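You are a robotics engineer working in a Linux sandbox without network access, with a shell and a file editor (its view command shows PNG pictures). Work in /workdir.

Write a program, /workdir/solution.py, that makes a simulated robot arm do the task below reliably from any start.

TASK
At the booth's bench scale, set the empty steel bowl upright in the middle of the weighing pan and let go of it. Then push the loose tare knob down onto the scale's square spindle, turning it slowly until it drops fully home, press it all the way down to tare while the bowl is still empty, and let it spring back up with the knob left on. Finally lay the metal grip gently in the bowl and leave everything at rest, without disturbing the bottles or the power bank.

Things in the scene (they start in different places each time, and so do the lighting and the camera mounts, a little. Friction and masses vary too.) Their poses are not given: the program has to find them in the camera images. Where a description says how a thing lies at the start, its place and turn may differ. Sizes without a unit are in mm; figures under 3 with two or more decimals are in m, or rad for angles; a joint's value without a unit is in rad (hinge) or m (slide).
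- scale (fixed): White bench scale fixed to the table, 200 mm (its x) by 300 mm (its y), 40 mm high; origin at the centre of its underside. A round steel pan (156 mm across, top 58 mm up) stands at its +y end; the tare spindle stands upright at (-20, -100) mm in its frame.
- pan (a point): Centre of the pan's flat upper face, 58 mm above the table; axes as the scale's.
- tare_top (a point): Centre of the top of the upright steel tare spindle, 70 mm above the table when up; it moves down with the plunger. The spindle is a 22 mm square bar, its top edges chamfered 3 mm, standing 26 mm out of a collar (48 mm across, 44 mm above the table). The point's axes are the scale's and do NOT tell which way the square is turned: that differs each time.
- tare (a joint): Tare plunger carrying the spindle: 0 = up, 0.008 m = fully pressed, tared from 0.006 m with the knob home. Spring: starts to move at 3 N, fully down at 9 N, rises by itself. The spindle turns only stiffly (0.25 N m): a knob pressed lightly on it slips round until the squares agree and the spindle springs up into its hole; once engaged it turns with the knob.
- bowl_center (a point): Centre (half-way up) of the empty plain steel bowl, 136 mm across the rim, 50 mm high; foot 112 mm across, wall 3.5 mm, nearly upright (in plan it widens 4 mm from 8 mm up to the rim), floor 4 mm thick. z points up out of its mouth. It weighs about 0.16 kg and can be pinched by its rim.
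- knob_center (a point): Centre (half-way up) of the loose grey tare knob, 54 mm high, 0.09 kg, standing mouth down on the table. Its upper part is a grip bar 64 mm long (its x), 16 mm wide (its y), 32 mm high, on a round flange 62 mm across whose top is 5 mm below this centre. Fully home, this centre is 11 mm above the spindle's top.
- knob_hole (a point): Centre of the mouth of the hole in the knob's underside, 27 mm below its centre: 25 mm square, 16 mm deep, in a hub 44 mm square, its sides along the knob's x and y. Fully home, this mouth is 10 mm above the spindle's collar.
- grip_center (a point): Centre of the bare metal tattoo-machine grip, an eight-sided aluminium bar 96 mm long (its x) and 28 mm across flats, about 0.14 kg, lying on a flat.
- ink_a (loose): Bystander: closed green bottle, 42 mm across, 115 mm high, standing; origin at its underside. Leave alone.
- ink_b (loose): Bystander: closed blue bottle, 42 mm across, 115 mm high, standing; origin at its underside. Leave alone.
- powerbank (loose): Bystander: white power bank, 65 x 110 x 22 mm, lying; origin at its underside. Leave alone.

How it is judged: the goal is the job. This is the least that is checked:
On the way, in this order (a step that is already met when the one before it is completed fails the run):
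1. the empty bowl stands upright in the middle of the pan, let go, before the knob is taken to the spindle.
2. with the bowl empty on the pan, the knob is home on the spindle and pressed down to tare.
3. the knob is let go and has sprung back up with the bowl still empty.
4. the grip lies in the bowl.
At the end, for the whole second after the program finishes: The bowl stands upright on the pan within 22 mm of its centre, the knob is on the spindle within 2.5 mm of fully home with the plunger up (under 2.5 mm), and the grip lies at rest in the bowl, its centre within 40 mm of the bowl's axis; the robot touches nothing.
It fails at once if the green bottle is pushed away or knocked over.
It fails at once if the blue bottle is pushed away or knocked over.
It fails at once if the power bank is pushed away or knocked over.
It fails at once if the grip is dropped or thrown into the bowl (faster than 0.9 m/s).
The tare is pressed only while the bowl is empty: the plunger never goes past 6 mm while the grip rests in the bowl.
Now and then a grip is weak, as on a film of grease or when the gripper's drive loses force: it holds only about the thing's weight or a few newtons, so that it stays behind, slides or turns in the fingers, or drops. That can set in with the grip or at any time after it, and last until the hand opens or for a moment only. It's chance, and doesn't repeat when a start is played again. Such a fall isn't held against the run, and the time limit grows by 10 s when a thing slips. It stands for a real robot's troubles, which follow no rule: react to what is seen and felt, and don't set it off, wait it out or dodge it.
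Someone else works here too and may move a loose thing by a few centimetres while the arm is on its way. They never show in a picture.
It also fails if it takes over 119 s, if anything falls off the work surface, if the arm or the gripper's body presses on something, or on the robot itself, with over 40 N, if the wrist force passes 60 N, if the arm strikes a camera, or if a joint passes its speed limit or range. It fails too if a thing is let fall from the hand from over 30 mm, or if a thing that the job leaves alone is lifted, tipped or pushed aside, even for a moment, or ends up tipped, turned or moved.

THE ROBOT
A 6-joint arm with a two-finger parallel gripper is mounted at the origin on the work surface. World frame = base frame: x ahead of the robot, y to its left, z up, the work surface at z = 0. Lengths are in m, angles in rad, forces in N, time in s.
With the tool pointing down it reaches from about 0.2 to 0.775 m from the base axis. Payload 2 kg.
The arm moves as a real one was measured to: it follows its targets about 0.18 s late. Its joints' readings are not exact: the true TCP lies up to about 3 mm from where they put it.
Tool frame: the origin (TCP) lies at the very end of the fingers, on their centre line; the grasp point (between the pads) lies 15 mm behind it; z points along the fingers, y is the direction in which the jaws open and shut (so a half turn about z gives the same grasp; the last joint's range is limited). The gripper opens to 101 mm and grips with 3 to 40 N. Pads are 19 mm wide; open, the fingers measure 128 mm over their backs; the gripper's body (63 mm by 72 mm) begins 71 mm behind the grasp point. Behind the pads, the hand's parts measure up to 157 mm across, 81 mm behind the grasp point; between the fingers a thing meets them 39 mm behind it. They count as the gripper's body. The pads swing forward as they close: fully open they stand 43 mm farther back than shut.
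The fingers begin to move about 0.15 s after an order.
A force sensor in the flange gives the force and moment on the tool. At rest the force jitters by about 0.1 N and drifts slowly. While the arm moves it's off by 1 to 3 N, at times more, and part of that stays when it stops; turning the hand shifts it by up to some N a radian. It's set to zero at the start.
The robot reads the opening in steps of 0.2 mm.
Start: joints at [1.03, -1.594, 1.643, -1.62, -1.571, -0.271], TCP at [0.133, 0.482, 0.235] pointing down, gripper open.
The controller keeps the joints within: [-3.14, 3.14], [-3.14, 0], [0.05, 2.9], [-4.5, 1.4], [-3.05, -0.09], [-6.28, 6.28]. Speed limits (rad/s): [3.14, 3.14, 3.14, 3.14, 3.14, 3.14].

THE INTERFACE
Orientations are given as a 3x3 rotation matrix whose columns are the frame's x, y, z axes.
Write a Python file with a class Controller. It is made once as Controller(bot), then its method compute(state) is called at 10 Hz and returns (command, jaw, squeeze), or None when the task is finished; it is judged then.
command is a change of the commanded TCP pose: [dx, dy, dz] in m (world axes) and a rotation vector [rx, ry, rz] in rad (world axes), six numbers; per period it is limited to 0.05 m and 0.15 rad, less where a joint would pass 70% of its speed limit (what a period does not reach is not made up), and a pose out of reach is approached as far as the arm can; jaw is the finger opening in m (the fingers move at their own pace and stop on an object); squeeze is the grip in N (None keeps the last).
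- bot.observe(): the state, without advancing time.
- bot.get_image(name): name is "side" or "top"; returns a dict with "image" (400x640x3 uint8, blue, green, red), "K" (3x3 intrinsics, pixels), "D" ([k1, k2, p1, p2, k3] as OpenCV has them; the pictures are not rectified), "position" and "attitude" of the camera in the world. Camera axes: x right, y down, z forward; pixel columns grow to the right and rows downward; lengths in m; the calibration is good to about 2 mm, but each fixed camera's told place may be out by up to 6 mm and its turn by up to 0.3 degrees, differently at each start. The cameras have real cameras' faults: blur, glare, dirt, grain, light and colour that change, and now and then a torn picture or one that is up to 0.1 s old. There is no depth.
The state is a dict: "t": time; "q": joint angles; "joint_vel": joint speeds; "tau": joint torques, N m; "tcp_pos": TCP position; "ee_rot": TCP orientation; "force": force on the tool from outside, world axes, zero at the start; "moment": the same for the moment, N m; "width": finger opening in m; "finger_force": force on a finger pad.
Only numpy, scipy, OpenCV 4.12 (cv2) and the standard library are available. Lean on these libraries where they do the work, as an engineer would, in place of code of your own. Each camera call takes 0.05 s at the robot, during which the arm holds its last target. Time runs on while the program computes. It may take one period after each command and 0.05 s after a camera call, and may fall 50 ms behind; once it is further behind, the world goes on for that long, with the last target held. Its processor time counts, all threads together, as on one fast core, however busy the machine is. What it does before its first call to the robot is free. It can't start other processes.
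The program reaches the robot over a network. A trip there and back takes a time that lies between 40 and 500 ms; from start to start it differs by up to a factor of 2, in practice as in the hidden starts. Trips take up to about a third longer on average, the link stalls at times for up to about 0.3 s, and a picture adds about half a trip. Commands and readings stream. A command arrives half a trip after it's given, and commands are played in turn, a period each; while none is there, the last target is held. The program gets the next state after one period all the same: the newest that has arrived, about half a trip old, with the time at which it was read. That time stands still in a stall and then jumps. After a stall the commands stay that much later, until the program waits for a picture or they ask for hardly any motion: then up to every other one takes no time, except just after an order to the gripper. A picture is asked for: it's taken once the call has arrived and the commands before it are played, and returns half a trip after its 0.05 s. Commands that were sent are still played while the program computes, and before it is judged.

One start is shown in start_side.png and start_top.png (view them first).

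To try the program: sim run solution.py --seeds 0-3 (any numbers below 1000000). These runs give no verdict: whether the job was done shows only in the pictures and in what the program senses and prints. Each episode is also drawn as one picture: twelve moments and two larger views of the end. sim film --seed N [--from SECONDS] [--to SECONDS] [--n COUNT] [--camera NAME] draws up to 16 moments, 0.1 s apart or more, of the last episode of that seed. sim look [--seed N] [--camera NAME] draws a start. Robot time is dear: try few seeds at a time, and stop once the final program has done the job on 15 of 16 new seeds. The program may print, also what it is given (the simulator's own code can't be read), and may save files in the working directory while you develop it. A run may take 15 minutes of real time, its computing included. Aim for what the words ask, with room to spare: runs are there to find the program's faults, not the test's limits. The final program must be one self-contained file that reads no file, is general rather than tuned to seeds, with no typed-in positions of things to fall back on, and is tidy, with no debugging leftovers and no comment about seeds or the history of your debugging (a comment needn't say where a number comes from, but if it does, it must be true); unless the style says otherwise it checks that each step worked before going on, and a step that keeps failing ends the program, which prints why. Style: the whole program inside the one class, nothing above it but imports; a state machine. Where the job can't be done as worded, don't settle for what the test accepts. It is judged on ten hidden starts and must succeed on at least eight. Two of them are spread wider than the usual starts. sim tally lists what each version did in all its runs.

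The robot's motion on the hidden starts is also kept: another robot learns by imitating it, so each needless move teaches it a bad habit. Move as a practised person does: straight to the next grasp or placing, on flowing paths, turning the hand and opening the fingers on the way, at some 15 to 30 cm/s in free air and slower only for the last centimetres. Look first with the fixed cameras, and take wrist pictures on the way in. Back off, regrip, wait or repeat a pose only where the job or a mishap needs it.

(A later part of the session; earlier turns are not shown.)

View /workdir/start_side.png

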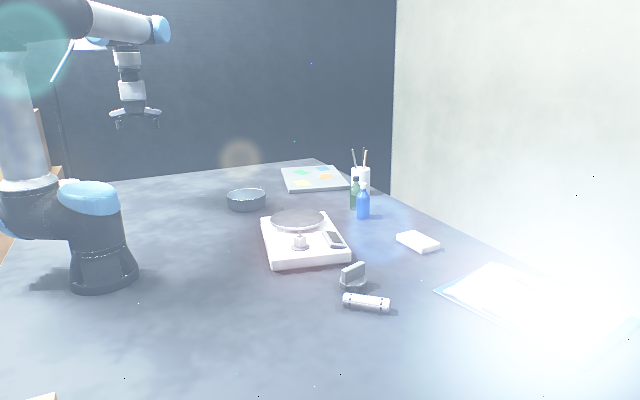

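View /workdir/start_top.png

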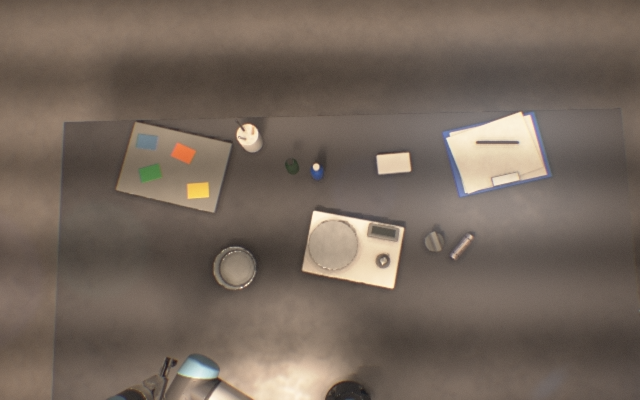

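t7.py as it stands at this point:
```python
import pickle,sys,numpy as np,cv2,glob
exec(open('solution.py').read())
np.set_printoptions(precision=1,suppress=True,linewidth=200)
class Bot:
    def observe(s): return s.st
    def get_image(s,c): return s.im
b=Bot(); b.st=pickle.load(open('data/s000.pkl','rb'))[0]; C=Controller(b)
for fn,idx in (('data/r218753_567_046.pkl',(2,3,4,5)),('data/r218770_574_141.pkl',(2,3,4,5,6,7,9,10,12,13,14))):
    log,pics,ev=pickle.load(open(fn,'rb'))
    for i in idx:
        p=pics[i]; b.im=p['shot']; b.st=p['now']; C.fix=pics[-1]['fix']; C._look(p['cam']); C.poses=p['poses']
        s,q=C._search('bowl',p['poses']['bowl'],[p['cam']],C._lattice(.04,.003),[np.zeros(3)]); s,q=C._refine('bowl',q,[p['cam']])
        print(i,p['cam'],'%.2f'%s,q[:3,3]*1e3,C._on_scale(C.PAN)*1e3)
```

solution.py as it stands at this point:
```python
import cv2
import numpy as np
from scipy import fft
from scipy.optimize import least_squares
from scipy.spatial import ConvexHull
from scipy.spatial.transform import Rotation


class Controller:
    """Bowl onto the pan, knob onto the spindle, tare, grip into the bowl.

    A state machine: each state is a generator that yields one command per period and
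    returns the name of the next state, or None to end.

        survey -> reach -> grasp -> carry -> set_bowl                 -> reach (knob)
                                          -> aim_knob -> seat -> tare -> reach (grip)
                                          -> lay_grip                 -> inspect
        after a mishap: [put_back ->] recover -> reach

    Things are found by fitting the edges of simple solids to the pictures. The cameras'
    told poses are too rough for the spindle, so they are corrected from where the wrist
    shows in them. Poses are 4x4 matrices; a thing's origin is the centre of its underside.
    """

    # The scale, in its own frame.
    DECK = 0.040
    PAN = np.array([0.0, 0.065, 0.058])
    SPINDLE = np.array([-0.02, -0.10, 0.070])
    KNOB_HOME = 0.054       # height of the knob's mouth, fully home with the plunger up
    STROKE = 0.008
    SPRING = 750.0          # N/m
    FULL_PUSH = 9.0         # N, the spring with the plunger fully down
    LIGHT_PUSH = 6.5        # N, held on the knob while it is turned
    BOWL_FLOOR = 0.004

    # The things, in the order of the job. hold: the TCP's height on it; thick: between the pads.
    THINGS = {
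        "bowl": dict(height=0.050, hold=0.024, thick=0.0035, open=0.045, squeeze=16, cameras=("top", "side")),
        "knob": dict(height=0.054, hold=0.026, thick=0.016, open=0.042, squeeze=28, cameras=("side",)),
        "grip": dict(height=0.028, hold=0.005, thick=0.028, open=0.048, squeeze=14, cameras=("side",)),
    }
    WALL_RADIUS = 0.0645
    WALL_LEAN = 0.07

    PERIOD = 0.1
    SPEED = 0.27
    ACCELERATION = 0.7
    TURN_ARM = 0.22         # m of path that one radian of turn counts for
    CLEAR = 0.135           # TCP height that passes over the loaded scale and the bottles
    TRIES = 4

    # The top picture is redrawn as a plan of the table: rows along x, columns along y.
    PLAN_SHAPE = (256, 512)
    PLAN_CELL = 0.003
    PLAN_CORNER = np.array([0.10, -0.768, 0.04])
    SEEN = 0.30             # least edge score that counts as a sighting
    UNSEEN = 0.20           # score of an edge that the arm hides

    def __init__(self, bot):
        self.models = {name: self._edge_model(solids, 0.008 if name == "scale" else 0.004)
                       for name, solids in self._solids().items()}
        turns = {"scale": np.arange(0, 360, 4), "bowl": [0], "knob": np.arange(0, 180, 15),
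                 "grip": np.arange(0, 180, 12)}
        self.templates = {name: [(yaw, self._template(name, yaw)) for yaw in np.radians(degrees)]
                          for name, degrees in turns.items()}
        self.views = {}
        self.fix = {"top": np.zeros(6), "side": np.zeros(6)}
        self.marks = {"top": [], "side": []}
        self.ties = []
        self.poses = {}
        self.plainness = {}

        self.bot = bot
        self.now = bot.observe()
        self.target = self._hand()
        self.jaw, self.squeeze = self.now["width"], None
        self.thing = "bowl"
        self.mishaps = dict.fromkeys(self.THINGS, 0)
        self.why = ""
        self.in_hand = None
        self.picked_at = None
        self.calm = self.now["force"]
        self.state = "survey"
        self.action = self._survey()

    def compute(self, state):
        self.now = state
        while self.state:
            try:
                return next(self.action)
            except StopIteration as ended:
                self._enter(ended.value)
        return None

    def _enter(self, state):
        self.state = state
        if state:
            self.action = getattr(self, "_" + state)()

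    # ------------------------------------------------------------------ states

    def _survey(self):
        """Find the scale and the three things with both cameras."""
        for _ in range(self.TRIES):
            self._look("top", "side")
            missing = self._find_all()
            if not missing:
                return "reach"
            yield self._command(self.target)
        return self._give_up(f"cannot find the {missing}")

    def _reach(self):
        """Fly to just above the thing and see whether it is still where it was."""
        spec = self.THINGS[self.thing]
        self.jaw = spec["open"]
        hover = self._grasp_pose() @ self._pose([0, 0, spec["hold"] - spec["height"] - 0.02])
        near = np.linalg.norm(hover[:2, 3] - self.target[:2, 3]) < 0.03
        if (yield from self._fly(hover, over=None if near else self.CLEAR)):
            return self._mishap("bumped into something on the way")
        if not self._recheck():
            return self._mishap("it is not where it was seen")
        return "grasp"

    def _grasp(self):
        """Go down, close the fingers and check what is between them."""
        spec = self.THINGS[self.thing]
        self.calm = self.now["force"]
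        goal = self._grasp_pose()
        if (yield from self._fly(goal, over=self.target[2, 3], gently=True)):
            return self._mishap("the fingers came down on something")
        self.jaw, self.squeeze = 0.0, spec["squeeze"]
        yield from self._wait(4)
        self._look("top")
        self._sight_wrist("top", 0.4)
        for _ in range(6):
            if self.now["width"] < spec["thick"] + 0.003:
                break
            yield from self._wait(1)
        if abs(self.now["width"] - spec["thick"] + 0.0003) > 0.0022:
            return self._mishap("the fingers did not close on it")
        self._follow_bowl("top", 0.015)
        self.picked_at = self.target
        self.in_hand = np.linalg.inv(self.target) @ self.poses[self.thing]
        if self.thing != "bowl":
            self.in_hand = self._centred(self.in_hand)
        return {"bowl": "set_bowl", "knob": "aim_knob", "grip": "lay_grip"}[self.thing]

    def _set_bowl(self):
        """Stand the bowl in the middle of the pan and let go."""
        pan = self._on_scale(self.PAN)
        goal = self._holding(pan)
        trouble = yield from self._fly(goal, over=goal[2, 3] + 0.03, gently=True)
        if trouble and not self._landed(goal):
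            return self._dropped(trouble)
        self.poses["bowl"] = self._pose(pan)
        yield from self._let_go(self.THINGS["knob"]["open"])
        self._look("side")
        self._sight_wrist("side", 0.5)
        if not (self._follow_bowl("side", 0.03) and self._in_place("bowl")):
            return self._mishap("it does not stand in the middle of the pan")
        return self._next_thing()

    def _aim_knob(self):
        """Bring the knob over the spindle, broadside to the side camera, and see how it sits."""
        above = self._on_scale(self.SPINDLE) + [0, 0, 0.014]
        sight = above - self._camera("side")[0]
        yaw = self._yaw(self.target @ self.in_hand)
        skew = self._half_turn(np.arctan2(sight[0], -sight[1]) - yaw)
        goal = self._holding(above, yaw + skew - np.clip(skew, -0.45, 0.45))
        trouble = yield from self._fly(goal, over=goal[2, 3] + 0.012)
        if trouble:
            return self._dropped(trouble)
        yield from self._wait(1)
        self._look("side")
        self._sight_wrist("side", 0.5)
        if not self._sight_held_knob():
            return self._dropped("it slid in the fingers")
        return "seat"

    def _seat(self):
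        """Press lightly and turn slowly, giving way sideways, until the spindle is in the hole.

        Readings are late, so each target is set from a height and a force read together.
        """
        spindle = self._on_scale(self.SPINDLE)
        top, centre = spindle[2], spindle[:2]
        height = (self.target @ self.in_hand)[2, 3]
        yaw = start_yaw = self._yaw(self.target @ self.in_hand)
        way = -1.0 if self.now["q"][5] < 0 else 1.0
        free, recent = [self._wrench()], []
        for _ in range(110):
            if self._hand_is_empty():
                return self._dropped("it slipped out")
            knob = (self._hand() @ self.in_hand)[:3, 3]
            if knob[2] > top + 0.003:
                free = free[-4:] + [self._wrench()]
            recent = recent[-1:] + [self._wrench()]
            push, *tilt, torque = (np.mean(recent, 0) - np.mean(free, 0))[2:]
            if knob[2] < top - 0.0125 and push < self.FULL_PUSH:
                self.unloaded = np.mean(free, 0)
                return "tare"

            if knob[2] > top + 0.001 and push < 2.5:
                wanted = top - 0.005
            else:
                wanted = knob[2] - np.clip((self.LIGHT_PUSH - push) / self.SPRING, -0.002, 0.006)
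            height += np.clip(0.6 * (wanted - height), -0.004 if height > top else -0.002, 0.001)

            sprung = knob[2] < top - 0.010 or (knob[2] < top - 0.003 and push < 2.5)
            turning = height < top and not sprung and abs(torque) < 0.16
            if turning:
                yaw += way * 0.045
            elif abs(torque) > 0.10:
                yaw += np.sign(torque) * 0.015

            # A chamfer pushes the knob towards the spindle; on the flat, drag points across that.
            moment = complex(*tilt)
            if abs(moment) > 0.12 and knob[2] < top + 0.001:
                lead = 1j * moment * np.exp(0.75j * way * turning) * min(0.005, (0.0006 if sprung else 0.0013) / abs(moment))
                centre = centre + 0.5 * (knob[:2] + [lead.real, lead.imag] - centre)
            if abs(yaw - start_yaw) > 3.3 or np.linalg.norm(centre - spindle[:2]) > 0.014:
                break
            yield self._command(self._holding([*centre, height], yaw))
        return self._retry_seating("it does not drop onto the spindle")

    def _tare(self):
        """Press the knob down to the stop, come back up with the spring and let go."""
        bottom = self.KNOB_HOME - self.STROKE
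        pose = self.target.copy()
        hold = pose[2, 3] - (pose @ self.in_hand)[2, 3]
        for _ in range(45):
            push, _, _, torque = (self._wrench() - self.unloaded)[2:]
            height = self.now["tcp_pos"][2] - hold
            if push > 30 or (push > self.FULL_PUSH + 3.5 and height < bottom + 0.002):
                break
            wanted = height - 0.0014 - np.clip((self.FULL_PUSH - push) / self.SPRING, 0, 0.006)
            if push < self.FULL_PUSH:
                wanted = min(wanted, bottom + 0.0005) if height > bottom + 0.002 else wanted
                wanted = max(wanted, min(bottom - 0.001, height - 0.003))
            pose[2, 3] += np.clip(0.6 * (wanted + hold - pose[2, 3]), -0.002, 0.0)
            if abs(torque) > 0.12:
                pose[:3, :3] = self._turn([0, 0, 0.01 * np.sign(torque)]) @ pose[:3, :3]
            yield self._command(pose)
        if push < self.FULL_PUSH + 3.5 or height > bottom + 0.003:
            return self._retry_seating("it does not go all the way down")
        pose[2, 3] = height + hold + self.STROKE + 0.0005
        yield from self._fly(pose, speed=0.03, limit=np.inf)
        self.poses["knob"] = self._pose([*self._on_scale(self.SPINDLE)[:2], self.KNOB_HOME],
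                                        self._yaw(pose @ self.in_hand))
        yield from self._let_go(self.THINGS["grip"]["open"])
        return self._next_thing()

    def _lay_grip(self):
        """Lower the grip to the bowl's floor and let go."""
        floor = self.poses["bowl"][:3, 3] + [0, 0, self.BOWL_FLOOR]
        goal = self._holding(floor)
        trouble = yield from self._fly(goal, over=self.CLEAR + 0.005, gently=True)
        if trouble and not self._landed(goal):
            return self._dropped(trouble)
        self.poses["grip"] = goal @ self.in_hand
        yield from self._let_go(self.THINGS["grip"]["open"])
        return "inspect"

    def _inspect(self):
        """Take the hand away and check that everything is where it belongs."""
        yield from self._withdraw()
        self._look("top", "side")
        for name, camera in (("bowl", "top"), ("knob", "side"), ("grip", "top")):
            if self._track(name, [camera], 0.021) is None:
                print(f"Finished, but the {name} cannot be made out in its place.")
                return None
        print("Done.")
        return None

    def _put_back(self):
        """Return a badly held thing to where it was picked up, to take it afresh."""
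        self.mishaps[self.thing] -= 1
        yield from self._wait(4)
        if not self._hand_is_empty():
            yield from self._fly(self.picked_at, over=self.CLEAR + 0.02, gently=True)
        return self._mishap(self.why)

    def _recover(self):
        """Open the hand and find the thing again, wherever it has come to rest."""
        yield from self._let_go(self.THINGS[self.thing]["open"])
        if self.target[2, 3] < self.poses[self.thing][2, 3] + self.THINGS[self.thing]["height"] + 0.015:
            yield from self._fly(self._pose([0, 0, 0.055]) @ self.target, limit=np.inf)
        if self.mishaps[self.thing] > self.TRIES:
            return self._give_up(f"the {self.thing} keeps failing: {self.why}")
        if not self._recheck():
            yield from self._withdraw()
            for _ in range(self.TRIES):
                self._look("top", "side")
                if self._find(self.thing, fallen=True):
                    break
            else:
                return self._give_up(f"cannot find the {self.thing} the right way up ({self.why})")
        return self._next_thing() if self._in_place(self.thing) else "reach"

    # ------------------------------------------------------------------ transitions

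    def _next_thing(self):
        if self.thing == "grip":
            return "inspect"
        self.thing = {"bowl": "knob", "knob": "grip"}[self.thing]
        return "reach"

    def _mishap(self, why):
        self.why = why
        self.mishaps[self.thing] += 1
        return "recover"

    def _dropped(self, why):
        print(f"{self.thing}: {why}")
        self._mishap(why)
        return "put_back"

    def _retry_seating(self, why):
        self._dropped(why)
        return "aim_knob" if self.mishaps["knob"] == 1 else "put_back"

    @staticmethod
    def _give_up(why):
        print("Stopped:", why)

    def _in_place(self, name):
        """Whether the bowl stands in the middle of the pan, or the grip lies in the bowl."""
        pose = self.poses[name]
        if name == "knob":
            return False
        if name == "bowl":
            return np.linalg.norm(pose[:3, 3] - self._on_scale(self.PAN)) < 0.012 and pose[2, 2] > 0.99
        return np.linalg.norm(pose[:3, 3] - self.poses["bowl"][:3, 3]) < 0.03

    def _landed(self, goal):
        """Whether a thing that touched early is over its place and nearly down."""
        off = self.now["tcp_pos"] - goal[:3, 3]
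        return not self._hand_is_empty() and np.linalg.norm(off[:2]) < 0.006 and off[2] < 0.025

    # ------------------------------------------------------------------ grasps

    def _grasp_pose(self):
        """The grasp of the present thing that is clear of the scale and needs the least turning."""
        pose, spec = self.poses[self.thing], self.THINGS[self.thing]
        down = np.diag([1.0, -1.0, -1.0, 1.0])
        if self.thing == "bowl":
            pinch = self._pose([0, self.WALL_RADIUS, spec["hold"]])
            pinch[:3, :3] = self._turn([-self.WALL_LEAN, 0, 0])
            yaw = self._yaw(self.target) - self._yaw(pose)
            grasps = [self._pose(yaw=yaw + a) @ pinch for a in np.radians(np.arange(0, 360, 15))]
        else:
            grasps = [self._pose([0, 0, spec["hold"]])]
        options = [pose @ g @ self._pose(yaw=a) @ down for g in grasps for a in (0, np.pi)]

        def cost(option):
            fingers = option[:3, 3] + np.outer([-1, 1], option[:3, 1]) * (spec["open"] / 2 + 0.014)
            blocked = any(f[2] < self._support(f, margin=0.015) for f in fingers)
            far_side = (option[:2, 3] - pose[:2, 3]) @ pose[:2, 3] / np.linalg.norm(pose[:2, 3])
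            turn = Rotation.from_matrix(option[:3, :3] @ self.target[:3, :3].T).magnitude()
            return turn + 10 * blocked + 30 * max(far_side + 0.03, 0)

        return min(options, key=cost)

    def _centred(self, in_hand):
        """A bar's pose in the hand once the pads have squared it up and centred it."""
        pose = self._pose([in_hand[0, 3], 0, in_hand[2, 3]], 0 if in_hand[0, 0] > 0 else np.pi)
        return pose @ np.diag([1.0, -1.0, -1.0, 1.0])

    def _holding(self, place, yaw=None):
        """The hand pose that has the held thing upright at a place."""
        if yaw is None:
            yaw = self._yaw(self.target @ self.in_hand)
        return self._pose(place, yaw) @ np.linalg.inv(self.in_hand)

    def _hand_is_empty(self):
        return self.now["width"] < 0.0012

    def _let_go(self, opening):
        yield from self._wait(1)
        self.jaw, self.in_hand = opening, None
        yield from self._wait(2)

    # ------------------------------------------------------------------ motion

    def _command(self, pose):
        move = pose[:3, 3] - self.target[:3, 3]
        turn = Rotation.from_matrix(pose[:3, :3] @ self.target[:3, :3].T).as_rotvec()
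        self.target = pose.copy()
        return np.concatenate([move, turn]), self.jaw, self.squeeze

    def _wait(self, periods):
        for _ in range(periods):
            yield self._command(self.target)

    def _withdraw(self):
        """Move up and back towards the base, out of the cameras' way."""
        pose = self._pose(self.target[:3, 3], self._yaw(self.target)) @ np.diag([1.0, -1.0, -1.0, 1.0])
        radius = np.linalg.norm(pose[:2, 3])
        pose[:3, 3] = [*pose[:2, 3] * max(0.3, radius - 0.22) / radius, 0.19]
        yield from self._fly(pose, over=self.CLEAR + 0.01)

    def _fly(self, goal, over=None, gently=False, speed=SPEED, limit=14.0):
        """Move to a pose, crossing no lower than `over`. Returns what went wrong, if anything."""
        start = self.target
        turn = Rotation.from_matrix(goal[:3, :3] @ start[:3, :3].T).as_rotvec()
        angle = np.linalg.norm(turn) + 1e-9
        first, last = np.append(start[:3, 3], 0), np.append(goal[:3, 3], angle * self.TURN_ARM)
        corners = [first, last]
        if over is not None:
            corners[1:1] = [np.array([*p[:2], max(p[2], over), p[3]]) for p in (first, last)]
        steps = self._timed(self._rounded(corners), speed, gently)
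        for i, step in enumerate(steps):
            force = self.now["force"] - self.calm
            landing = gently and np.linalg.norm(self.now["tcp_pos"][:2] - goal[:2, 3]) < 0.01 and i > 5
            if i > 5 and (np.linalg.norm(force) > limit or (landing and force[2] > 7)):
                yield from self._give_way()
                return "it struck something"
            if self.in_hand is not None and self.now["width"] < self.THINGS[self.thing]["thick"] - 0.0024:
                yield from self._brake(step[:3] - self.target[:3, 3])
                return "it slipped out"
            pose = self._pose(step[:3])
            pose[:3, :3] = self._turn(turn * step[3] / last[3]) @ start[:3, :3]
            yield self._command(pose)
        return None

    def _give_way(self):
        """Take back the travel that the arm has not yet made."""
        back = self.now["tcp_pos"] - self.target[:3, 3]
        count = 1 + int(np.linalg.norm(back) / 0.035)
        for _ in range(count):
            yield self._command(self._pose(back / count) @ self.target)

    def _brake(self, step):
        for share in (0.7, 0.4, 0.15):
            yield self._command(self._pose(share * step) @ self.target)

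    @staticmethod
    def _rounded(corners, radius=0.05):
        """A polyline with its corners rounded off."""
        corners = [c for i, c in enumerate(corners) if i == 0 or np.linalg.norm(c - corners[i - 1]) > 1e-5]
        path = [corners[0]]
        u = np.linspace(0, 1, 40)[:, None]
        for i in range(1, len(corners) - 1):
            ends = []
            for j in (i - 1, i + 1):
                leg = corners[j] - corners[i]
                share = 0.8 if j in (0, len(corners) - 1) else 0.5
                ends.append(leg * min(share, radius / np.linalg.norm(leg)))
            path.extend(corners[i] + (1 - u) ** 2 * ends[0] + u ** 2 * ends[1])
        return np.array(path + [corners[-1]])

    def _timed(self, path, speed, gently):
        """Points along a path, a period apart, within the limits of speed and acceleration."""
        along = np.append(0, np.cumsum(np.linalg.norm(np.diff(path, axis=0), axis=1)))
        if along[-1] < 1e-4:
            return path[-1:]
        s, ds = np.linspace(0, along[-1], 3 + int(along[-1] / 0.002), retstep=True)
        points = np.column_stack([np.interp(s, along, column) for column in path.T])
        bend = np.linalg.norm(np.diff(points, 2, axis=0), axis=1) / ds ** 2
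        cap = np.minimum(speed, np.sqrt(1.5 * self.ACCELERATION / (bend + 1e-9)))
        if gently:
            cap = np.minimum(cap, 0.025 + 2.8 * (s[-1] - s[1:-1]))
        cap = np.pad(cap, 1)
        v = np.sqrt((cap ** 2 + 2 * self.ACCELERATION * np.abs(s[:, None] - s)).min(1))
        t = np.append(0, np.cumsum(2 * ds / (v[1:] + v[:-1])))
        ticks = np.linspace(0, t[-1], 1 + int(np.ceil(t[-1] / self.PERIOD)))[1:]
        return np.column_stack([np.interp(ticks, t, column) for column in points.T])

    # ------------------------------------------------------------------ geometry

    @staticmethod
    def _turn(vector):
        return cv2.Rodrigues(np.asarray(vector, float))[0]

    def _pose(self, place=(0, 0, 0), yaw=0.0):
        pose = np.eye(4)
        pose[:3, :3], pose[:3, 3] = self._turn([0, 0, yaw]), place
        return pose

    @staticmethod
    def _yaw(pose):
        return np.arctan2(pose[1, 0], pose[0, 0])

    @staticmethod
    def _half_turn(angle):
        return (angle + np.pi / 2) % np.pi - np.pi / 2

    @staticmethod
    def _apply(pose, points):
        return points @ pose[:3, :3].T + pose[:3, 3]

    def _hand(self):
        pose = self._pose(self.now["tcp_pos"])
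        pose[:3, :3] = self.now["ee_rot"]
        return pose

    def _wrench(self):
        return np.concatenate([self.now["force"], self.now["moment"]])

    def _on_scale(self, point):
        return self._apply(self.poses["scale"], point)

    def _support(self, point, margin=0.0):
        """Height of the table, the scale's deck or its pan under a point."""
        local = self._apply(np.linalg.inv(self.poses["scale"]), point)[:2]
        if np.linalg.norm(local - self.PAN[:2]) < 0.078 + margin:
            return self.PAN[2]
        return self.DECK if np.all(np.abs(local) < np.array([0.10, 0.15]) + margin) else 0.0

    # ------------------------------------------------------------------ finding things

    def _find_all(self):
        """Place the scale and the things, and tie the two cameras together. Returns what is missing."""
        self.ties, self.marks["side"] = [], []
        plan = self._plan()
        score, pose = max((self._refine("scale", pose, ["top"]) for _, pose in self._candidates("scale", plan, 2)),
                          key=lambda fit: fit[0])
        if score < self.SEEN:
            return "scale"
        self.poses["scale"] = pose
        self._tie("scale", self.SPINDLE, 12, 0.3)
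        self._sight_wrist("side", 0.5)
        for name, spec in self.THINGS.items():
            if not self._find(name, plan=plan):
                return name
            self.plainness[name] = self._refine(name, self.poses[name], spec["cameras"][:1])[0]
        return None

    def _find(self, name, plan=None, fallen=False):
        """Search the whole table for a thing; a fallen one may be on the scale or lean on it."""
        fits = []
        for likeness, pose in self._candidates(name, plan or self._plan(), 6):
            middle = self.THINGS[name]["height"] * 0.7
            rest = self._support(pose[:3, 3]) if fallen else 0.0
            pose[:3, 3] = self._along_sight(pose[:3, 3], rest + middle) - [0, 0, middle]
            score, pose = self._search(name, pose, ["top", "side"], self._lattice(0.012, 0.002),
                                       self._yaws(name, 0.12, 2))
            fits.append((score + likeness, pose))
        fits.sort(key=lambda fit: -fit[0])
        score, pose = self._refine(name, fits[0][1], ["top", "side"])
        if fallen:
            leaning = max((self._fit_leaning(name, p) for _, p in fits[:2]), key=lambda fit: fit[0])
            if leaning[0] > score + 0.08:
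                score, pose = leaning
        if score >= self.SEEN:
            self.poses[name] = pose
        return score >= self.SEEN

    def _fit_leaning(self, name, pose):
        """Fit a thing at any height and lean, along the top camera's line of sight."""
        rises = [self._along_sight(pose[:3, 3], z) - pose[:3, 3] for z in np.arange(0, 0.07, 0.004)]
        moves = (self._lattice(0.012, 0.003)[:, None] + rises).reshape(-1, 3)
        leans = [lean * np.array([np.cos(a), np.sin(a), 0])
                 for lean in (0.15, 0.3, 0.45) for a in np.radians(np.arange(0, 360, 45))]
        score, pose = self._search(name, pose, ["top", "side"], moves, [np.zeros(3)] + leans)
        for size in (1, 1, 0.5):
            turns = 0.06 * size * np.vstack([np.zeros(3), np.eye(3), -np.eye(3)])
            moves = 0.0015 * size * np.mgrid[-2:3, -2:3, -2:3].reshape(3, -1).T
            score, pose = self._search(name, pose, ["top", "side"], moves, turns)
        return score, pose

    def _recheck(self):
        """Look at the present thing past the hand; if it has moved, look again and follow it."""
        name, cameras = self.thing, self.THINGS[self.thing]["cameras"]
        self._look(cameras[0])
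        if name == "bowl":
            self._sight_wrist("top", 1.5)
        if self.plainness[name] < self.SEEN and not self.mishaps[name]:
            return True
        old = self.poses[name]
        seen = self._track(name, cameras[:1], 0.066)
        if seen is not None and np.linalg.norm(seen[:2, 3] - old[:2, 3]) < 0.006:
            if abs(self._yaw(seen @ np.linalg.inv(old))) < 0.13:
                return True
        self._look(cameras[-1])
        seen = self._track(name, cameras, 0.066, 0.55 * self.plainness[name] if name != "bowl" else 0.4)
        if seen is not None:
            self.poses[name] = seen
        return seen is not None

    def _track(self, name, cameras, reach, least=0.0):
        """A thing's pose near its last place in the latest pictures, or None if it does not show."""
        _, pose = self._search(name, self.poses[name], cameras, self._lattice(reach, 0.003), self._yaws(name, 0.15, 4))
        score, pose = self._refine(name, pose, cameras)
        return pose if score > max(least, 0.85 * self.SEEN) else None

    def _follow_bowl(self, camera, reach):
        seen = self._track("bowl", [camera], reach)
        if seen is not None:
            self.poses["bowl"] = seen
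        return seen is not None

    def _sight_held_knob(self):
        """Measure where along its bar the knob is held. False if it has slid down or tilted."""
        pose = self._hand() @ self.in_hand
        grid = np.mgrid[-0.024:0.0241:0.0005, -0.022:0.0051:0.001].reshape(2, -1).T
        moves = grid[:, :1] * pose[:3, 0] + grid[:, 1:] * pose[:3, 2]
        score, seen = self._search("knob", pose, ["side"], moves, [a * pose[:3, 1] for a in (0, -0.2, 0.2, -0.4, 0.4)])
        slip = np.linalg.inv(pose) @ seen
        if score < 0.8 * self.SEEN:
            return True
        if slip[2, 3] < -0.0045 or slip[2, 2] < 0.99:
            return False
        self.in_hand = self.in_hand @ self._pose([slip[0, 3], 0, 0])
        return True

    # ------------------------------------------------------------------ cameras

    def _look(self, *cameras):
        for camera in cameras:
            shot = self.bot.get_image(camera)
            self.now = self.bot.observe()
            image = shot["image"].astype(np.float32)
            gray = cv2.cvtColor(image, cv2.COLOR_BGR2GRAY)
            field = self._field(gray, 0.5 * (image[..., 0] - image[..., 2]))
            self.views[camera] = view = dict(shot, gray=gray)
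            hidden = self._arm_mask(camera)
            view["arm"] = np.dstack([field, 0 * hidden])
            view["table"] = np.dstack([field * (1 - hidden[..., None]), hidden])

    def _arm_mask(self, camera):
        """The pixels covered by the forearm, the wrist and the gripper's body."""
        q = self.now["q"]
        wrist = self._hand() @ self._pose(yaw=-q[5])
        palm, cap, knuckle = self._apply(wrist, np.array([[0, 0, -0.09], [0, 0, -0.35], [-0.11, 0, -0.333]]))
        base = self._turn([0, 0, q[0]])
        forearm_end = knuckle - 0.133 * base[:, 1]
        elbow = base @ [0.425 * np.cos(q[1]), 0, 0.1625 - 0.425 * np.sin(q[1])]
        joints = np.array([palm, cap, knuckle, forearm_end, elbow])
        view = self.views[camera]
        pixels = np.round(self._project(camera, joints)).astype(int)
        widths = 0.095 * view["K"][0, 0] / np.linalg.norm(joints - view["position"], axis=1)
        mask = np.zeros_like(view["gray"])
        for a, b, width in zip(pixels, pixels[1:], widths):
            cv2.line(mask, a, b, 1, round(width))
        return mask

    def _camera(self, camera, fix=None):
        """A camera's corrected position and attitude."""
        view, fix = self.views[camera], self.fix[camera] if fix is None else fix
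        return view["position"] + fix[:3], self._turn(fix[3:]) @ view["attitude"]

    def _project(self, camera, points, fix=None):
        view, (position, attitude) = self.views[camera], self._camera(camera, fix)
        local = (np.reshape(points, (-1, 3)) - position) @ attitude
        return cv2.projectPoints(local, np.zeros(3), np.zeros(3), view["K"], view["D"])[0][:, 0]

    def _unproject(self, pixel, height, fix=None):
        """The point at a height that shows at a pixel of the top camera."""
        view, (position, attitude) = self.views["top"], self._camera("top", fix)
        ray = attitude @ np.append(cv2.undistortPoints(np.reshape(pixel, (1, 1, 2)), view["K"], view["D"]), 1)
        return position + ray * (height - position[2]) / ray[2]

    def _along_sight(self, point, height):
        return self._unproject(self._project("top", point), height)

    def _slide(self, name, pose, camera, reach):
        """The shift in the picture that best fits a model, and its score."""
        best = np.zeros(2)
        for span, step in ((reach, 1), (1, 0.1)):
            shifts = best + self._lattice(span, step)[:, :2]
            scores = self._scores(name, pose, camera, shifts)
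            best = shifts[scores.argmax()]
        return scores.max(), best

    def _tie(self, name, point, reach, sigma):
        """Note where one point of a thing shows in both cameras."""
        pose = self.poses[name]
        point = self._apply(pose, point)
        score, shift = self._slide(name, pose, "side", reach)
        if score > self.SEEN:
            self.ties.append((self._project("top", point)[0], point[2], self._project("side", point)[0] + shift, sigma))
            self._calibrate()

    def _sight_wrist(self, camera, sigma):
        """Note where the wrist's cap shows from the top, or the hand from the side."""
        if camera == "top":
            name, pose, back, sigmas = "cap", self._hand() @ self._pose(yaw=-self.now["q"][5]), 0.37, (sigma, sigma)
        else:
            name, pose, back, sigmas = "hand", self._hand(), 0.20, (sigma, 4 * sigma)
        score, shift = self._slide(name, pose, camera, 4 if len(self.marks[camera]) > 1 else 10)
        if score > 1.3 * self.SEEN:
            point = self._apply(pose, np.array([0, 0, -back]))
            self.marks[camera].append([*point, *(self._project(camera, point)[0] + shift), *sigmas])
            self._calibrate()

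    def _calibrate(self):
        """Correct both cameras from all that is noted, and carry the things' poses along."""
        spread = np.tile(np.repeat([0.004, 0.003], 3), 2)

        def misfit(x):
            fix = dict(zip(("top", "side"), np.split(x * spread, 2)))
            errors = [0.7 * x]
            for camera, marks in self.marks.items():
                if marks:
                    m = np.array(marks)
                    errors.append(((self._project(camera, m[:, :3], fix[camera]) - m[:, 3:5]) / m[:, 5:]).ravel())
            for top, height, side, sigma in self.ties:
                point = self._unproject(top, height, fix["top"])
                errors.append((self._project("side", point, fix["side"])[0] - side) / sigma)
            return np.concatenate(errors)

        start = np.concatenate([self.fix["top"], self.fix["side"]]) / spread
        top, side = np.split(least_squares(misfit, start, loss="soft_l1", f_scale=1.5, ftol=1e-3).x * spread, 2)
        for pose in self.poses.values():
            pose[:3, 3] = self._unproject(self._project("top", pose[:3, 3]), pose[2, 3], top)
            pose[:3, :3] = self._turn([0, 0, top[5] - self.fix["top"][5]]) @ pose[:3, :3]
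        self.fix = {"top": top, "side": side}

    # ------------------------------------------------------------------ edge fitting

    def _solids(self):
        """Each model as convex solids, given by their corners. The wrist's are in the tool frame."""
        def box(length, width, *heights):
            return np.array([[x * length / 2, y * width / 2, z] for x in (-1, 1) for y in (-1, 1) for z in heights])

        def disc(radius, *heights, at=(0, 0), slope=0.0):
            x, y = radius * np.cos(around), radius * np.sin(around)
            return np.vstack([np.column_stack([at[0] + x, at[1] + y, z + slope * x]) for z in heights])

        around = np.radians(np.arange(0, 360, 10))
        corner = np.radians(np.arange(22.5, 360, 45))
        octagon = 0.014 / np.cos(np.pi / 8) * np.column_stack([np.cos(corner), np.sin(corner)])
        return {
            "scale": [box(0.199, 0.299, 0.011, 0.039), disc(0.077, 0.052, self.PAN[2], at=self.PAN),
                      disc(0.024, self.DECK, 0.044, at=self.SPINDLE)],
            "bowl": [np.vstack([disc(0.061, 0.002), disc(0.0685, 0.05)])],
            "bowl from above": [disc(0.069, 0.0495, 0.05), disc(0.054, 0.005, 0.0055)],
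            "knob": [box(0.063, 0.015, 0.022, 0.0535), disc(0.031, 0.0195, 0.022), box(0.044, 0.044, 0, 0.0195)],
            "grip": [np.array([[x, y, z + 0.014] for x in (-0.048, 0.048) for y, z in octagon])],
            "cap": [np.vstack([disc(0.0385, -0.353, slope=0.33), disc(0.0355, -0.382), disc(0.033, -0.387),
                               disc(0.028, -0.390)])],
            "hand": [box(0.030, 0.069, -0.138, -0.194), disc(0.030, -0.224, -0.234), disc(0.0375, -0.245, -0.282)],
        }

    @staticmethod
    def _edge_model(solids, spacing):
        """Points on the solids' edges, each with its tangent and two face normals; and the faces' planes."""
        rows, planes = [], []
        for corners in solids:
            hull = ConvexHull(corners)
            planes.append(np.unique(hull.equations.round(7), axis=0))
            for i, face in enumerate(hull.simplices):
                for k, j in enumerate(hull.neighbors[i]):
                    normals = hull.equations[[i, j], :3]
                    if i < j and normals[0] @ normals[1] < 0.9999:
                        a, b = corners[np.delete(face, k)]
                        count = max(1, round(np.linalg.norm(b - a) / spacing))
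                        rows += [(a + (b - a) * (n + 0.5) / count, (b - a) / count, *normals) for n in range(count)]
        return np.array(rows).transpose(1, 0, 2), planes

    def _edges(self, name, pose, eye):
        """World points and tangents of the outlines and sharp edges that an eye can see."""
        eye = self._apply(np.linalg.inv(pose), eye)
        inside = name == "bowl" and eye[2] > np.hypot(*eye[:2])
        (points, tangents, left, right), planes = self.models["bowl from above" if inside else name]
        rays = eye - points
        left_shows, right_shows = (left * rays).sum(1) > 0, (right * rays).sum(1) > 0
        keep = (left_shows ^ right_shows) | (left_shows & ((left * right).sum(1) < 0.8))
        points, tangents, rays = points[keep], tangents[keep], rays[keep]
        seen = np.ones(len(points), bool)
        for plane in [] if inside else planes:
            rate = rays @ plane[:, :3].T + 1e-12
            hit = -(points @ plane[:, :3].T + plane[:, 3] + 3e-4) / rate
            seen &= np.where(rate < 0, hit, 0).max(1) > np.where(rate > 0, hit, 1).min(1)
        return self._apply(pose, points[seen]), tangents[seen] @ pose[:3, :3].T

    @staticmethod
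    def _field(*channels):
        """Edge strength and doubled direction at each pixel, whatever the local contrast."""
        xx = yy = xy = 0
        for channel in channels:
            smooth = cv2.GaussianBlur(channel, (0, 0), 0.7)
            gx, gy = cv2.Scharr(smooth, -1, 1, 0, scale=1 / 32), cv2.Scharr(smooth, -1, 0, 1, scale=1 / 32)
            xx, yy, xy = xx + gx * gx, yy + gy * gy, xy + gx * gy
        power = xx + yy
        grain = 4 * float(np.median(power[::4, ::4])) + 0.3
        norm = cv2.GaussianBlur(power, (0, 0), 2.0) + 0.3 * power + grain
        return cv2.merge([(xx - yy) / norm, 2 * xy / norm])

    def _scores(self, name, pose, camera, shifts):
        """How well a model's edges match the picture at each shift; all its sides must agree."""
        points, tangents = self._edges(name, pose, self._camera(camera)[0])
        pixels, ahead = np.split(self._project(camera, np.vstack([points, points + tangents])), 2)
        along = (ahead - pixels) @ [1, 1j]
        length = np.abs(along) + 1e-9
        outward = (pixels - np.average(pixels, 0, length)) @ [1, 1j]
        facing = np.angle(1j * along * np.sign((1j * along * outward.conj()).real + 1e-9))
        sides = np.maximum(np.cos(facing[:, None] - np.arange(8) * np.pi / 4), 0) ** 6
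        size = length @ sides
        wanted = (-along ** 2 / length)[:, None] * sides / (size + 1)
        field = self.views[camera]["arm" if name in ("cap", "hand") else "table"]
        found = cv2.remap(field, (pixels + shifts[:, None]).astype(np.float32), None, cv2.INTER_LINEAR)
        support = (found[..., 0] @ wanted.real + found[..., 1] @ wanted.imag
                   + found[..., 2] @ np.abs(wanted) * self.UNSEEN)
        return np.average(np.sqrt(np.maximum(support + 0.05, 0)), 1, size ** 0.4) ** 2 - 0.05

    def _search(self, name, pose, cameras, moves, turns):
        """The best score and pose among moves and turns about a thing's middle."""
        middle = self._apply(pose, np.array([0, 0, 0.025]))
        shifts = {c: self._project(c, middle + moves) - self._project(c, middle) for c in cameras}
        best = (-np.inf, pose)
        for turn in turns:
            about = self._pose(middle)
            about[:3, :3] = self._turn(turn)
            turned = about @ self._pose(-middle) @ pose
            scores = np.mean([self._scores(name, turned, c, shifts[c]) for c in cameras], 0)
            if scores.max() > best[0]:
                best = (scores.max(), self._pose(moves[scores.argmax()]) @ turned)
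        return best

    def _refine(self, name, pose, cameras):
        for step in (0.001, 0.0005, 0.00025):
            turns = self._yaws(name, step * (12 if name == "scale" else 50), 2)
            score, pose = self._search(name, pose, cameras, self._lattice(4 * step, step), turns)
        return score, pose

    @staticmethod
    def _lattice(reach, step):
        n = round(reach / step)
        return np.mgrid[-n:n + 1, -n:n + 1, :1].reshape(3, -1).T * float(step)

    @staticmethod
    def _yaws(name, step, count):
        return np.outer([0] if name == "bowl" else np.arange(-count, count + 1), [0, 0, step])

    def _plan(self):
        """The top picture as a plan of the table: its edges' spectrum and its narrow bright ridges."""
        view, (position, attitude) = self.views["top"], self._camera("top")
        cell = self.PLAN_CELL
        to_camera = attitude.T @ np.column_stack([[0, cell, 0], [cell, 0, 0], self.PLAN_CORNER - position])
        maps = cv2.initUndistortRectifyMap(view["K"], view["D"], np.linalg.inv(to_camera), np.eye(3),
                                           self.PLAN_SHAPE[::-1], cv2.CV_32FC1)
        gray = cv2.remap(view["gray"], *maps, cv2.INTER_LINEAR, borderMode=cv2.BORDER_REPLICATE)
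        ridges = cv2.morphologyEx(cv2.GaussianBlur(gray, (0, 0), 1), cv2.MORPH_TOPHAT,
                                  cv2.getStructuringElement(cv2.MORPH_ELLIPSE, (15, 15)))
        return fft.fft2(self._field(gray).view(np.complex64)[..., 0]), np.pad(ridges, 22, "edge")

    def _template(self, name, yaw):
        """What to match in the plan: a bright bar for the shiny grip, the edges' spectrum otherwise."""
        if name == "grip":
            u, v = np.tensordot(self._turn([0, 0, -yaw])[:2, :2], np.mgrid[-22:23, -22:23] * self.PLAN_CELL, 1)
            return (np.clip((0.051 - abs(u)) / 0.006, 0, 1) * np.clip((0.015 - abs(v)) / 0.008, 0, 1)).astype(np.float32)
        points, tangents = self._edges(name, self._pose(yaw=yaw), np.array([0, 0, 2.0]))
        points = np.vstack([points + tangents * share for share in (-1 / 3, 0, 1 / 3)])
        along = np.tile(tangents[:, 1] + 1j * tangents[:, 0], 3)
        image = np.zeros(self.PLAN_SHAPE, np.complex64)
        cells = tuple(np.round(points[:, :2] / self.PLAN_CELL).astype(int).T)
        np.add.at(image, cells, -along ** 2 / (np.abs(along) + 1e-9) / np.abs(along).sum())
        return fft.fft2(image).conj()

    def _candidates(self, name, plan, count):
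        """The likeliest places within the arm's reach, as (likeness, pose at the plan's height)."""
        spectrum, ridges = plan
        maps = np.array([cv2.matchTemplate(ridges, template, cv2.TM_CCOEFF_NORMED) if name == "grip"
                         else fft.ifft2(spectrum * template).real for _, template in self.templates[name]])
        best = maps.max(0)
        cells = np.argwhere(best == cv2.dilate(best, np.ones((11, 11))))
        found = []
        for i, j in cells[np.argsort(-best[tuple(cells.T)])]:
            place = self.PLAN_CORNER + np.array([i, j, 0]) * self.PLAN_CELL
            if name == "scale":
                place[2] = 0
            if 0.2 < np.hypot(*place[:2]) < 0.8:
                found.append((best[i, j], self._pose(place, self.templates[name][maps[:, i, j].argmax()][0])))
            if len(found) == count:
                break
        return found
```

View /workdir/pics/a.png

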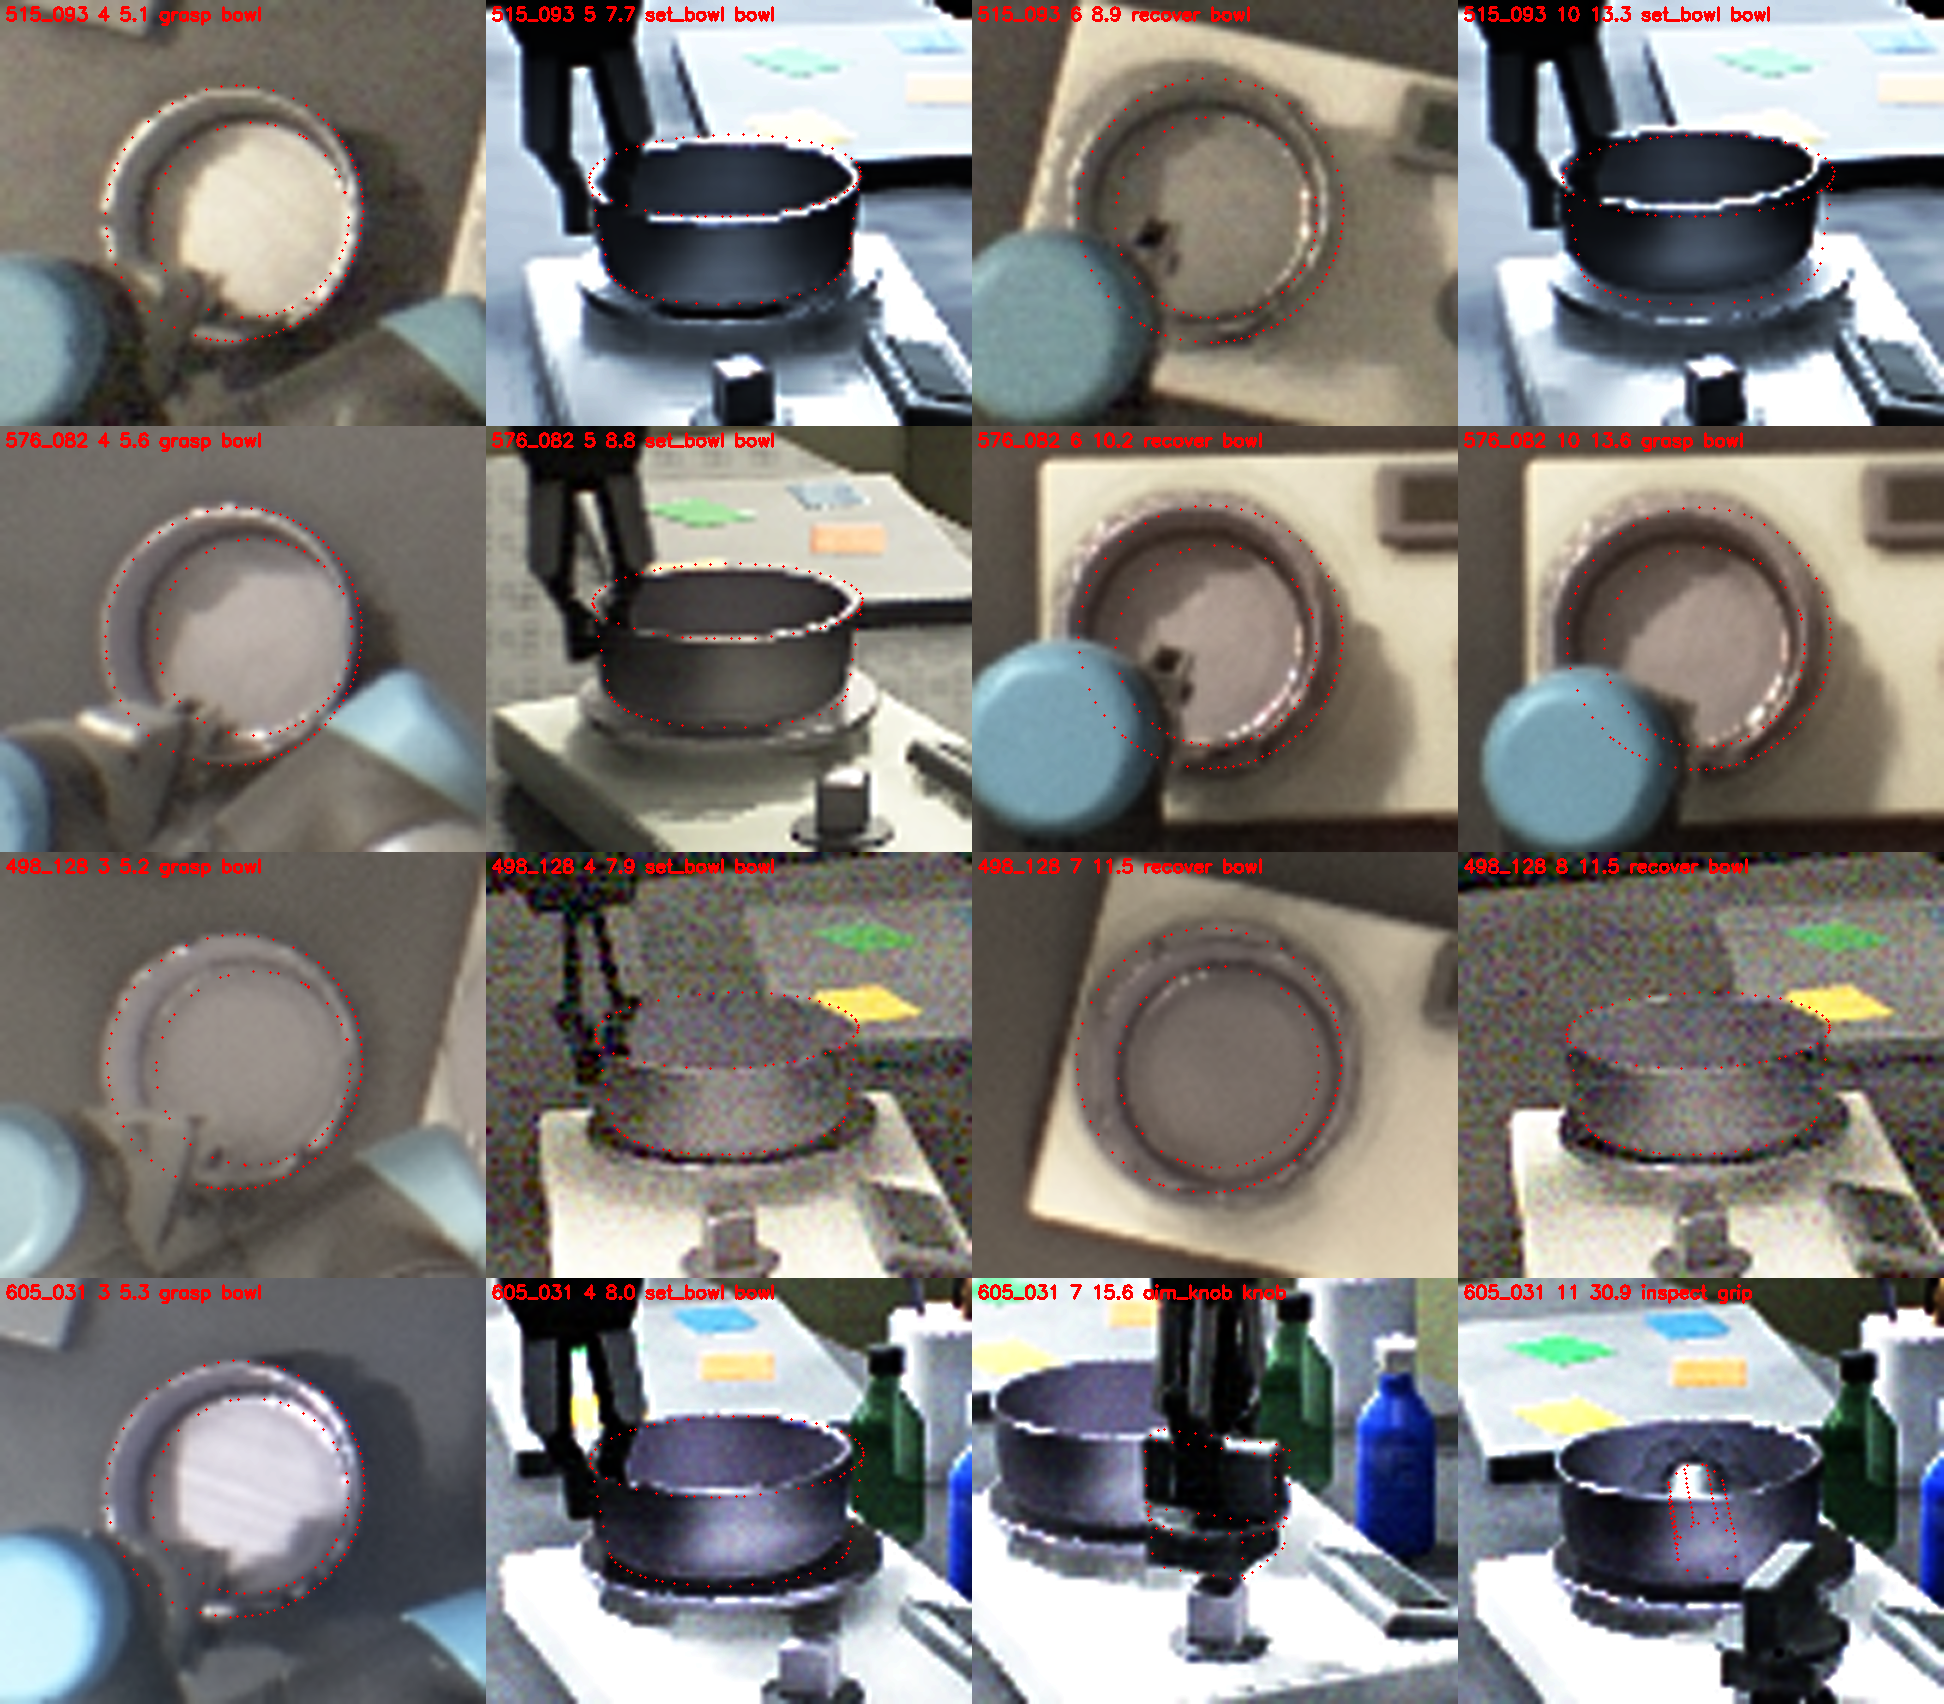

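```bash
cd /workdir; cat > t9.py <<'E'
import pickle,sys,numpy as np,cv2,glob
exec(open('solution.py').read())
np.set_printoptions(precision=1,suppress=True,linewidth=220)
class Bot:
    def observe(s): return s.st
    def get_image(s,c): return s.im
b=Bot(); b.st=pickle.load(open('data/s000.pkl','rb'))[0]; C=Controller(b)
around=np.radians(np.arange(0,360,10))
def disc(r,*h): return np.vstack([np.column_stack([r*np.cos(around),r*np.sin(around),z+0*around]) for z in h])
sets=(('data/r218770_574_141.pkl',(4,5,6,7,9,12)),('data/r219025_515_093.pkl',(5,6,8,9)),('data/r219025_515_093.pkl',(10,12,15)),('data/r219048_576_082.pkl',(5,6,7,8)),('data/r219025_498_128.pkl',(4,5,7,8,9)),('data/r219019_605_031.pkl',(4,6,9)))
for fn,t in (('data/r219025_515_093.pkl',2.5),('data/r219048_576_082.pkl',2.3)):
    log,pics,ev=pickle.load(open(fn,'rb')); l=min(log,key=lambda l:abs(l['st']['t']-t)); print('moved at',l['st']['t'],(l['st']['tcp_pos']-pics[2]['poses']['bowl'][:3,3])*1e3)
for label,rings,mask in (('2',((.069,.05),(.054,.0055)),0),('2m',((.069,.05),(.054,.0055)),1),('3m',((.069,.05),(.054,.0055),(.061,.009)),1),('4m',((.069,.05),(.063,.05),(.054,.0055),(.061,.009)),1),('f2',((.054,.0055),(.061,.009)),1)):
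  C.models['bowl from above']=C._edge_model([disc(r,z-.0005,z) for r,z in rings],.004); print(label)
  for fn,idx in sets:
    log,pics,ev=pickle.load(open(fn,'rb')); out=''
    for i in idx:
        p=pics[i]; b.im=p['shot']; b.st=p['now']; C.fix=pics[-1]['fix']; cam=p['cam']; C._look(cam); C.poses=pics[-1]['poses']; pan=C._on_scale(C.PAN)
        if mask:
            m=np.zeros((400,640),np.float32)
            for z in (0,-.006): cv2.polylines(m,[np.round(C._project(cam,disc(.078,z)+pan)*16).astype(np.int32)],True,1,2,shift=4)
            T=C.views[cam]['table']; T[m>0]=[0,0,1]
        s,q=C._search('bowl',C._pose(pan),[cam],C._lattice(.03,.002),[np.zeros(3)]); s,q=C._refine('bowl',q,[cam])
        out+=f" | {cam} {s:.2f} {(q[:2,3]-pan[:2])*1e3}"
    print('  ',out)
E
python3 t9.py
```

```text
moved at 2.4667 [-124.    34.4  153.7]
moved at 2.2833 [-211.5   40.8  200.8]
2
    | top 0.54 [2.5 2. ] | top 0.56 [2.5 2. ] | top 0.80 [3.  1.8] | side 0.59 [-4.8 -4.3] | top 0.80 [3.  1.8] | top 0.80 [3.  1.8]
    | side 0.76 [ -7.  -17.3] | top 0.48 [ -2.2 -23.5] | top 0.46 [ -3.  -23.7] | top 0.46 [ -6.2 -23.5]
    | side 0.74 [-3.5  7. ] | top 0.72 [-0.8 13. ] | top 0.71 [-0.5 13. ]
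    | side 0.66 [ -8.  -11.8] | top 0.51 [-8.8 -4.3] | side 0.87 [ -8.  -11.3] | top 0.51 [-8.8 -4.3]
    | side 0.24 [-3.8 -2. ] | top 0.51 [ 8.  -2.8] | top 0.65 [-15.5  -7.8] | side 0.33 [-3.8 -1. ] | top 0.51 [ 7.  -0.5]
    | side 0.53 [-2.   8.5] | top 0.77 [0.8 1.5] | top 0.77 [0.8 1.5]
2m
    | top 0.50 [2.5 2.5] | top 0.53 [2.5 2.5] | top 0.74 [3. 2.] | side 0.57 [-4.2 -3. ] | top 0.74 [3. 2.] | top 0.74 [3. 2.]
    | side 0.52 [ -6.  -13.8] | top 0.44 [ -5.5 -14.7] | top 0.45 [ -6.2 -14.8] | top 0.41 [ -6.  -14.8]
    | side 0.61 [-3.2  7.5] | top 0.63 [-0.8 13. ] | top 0.63 [-0.8 13.3]
    | side 0.44 [-7.  -9.3] | top 0.52 [-9.2 -4.8] | side 0.66 [-7.2 -9.3] | top 0.51 [-8.7 -4.8]
    | side 0.22 [-3.8 -2. ] | top 0.44 [7.5 0. ] | top 0.53 [-3.5 -4.3] | side 0.33 [-3.5 -0.8] | top 0.45 [4.8 3. ]
    | side 0.48 [-11.   12.2] | top 0.64 [1.2 1.5] | top 0.64 [1.2 1.5]
3m
    | top 0.48 [2.2 2.5] | top 0.50 [2.2 2.5] | top 0.63 [2.  2.5] | side 0.57 [-4.2 -3. ] | top 0.63 [2.  2.5] | top 0.63 [2.  2.5]
    | side 0.52 [ -6.  -13.8] | top 0.39 [ 1. -3.] | top 0.38 [ -5.5 -15. ] | top 0.36 [ 1.  -2.3]
    | side 0.61 [-3.2  7.5] | top 0.51 [-0.8 13. ] | top 0.51 [-0.8 13.5]
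    | side 0.44 [-7.  -9.3] | top 0.47 [-8.5 -7. ] | side 0.66 [-7.2 -9.3] | top 0.47 [-8.2 -7.3]
    | side 0.22 [-3.8 -2. ] | top 0.46 [-2.5 -5.5] | top 0.61 [-3.2 -5.3] | side 0.33 [-3.5 -0.8] | top 0.47 [-2.  -5.8]
    | side 0.48 [-11.   12.2] | top 0.54 [0.5 2.3] | top 0.54 [0.5 2.3]
4m
    | top 0.45 [-2.8  2. ] | top 0.46 [-3.2  1.8] | top 0.60 [-1.3  2.5] | side 0.57 [-4.2 -3. ] | top 0.60 [-1.3  2.5] | top 0.60 [-1.2  2.5]
    | side 0.52 [ -6.  -13.8] | top 0.39 [-4.7 -7.8] | top 0.38 [-4.8 -7.8] | top 0.35 [-3.8 -8. ]
    | side 0.61 [-3.2  7.5] | top 0.49 [-3.   8.3] | top 0.49 [-3.   8.3]
    | side 0.44 [-7.  -9.3] | top 0.49 [-5.8 -4.5] | side 0.66 [-7.2 -9.3] | top 0.49 [-7.5 -7.3]
    | side 0.22 [-3.8 -2. ] | top 0.43 [-2.8 -5.8] | top 0.55 [-4. -6.] | side 0.33 [-3.5 -0.8] | top 0.43 [-2.2 -6. ]
    | side 0.48 [-11.   12.2] | top 0.53 [-2.5  4.5] | top 0.52 [-2.5  4.5]
f2
    | top 0.53 [2.2 2.5] | top 0.54 [2.2 2.5] | top 0.66 [-2.5  3.5] | side 0.57 [-4.2 -3. ] | top 0.67 [-2.5  3.5] | top 0.67 [-2.5  3.5]
    | side 0.52 [ -6.  -13.8] | top 0.45 [-2.2 -7.8] | top 0.43 [-2.2 -7.8] | top 0.41 [ 1.5 -2.3]
    | side 0.61 [-3.2  7.5] | top 0.60 [-3.   7.8] | top 0.60 [-2.8  8.3]
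    | side 0.44 [-7.  -9.3] | top 0.47 [-7. -7.] | side 0.66 [-7.2 -9.3] | top 0.46 [-7.5 -7.3]
    | side 0.22 [-3.8 -2. ] | top 0.62 [-2.5 -5.8] | top 0.81 [-3.  -5.5] | side 0.33 [-3.5 -0.8] | top 0.63 [-2.2 -5.8]
    | side 0.48 [-11.   12.2] | top 0.58 [-1.8  7.5] | top 0.58 [0.5 9.5]
```

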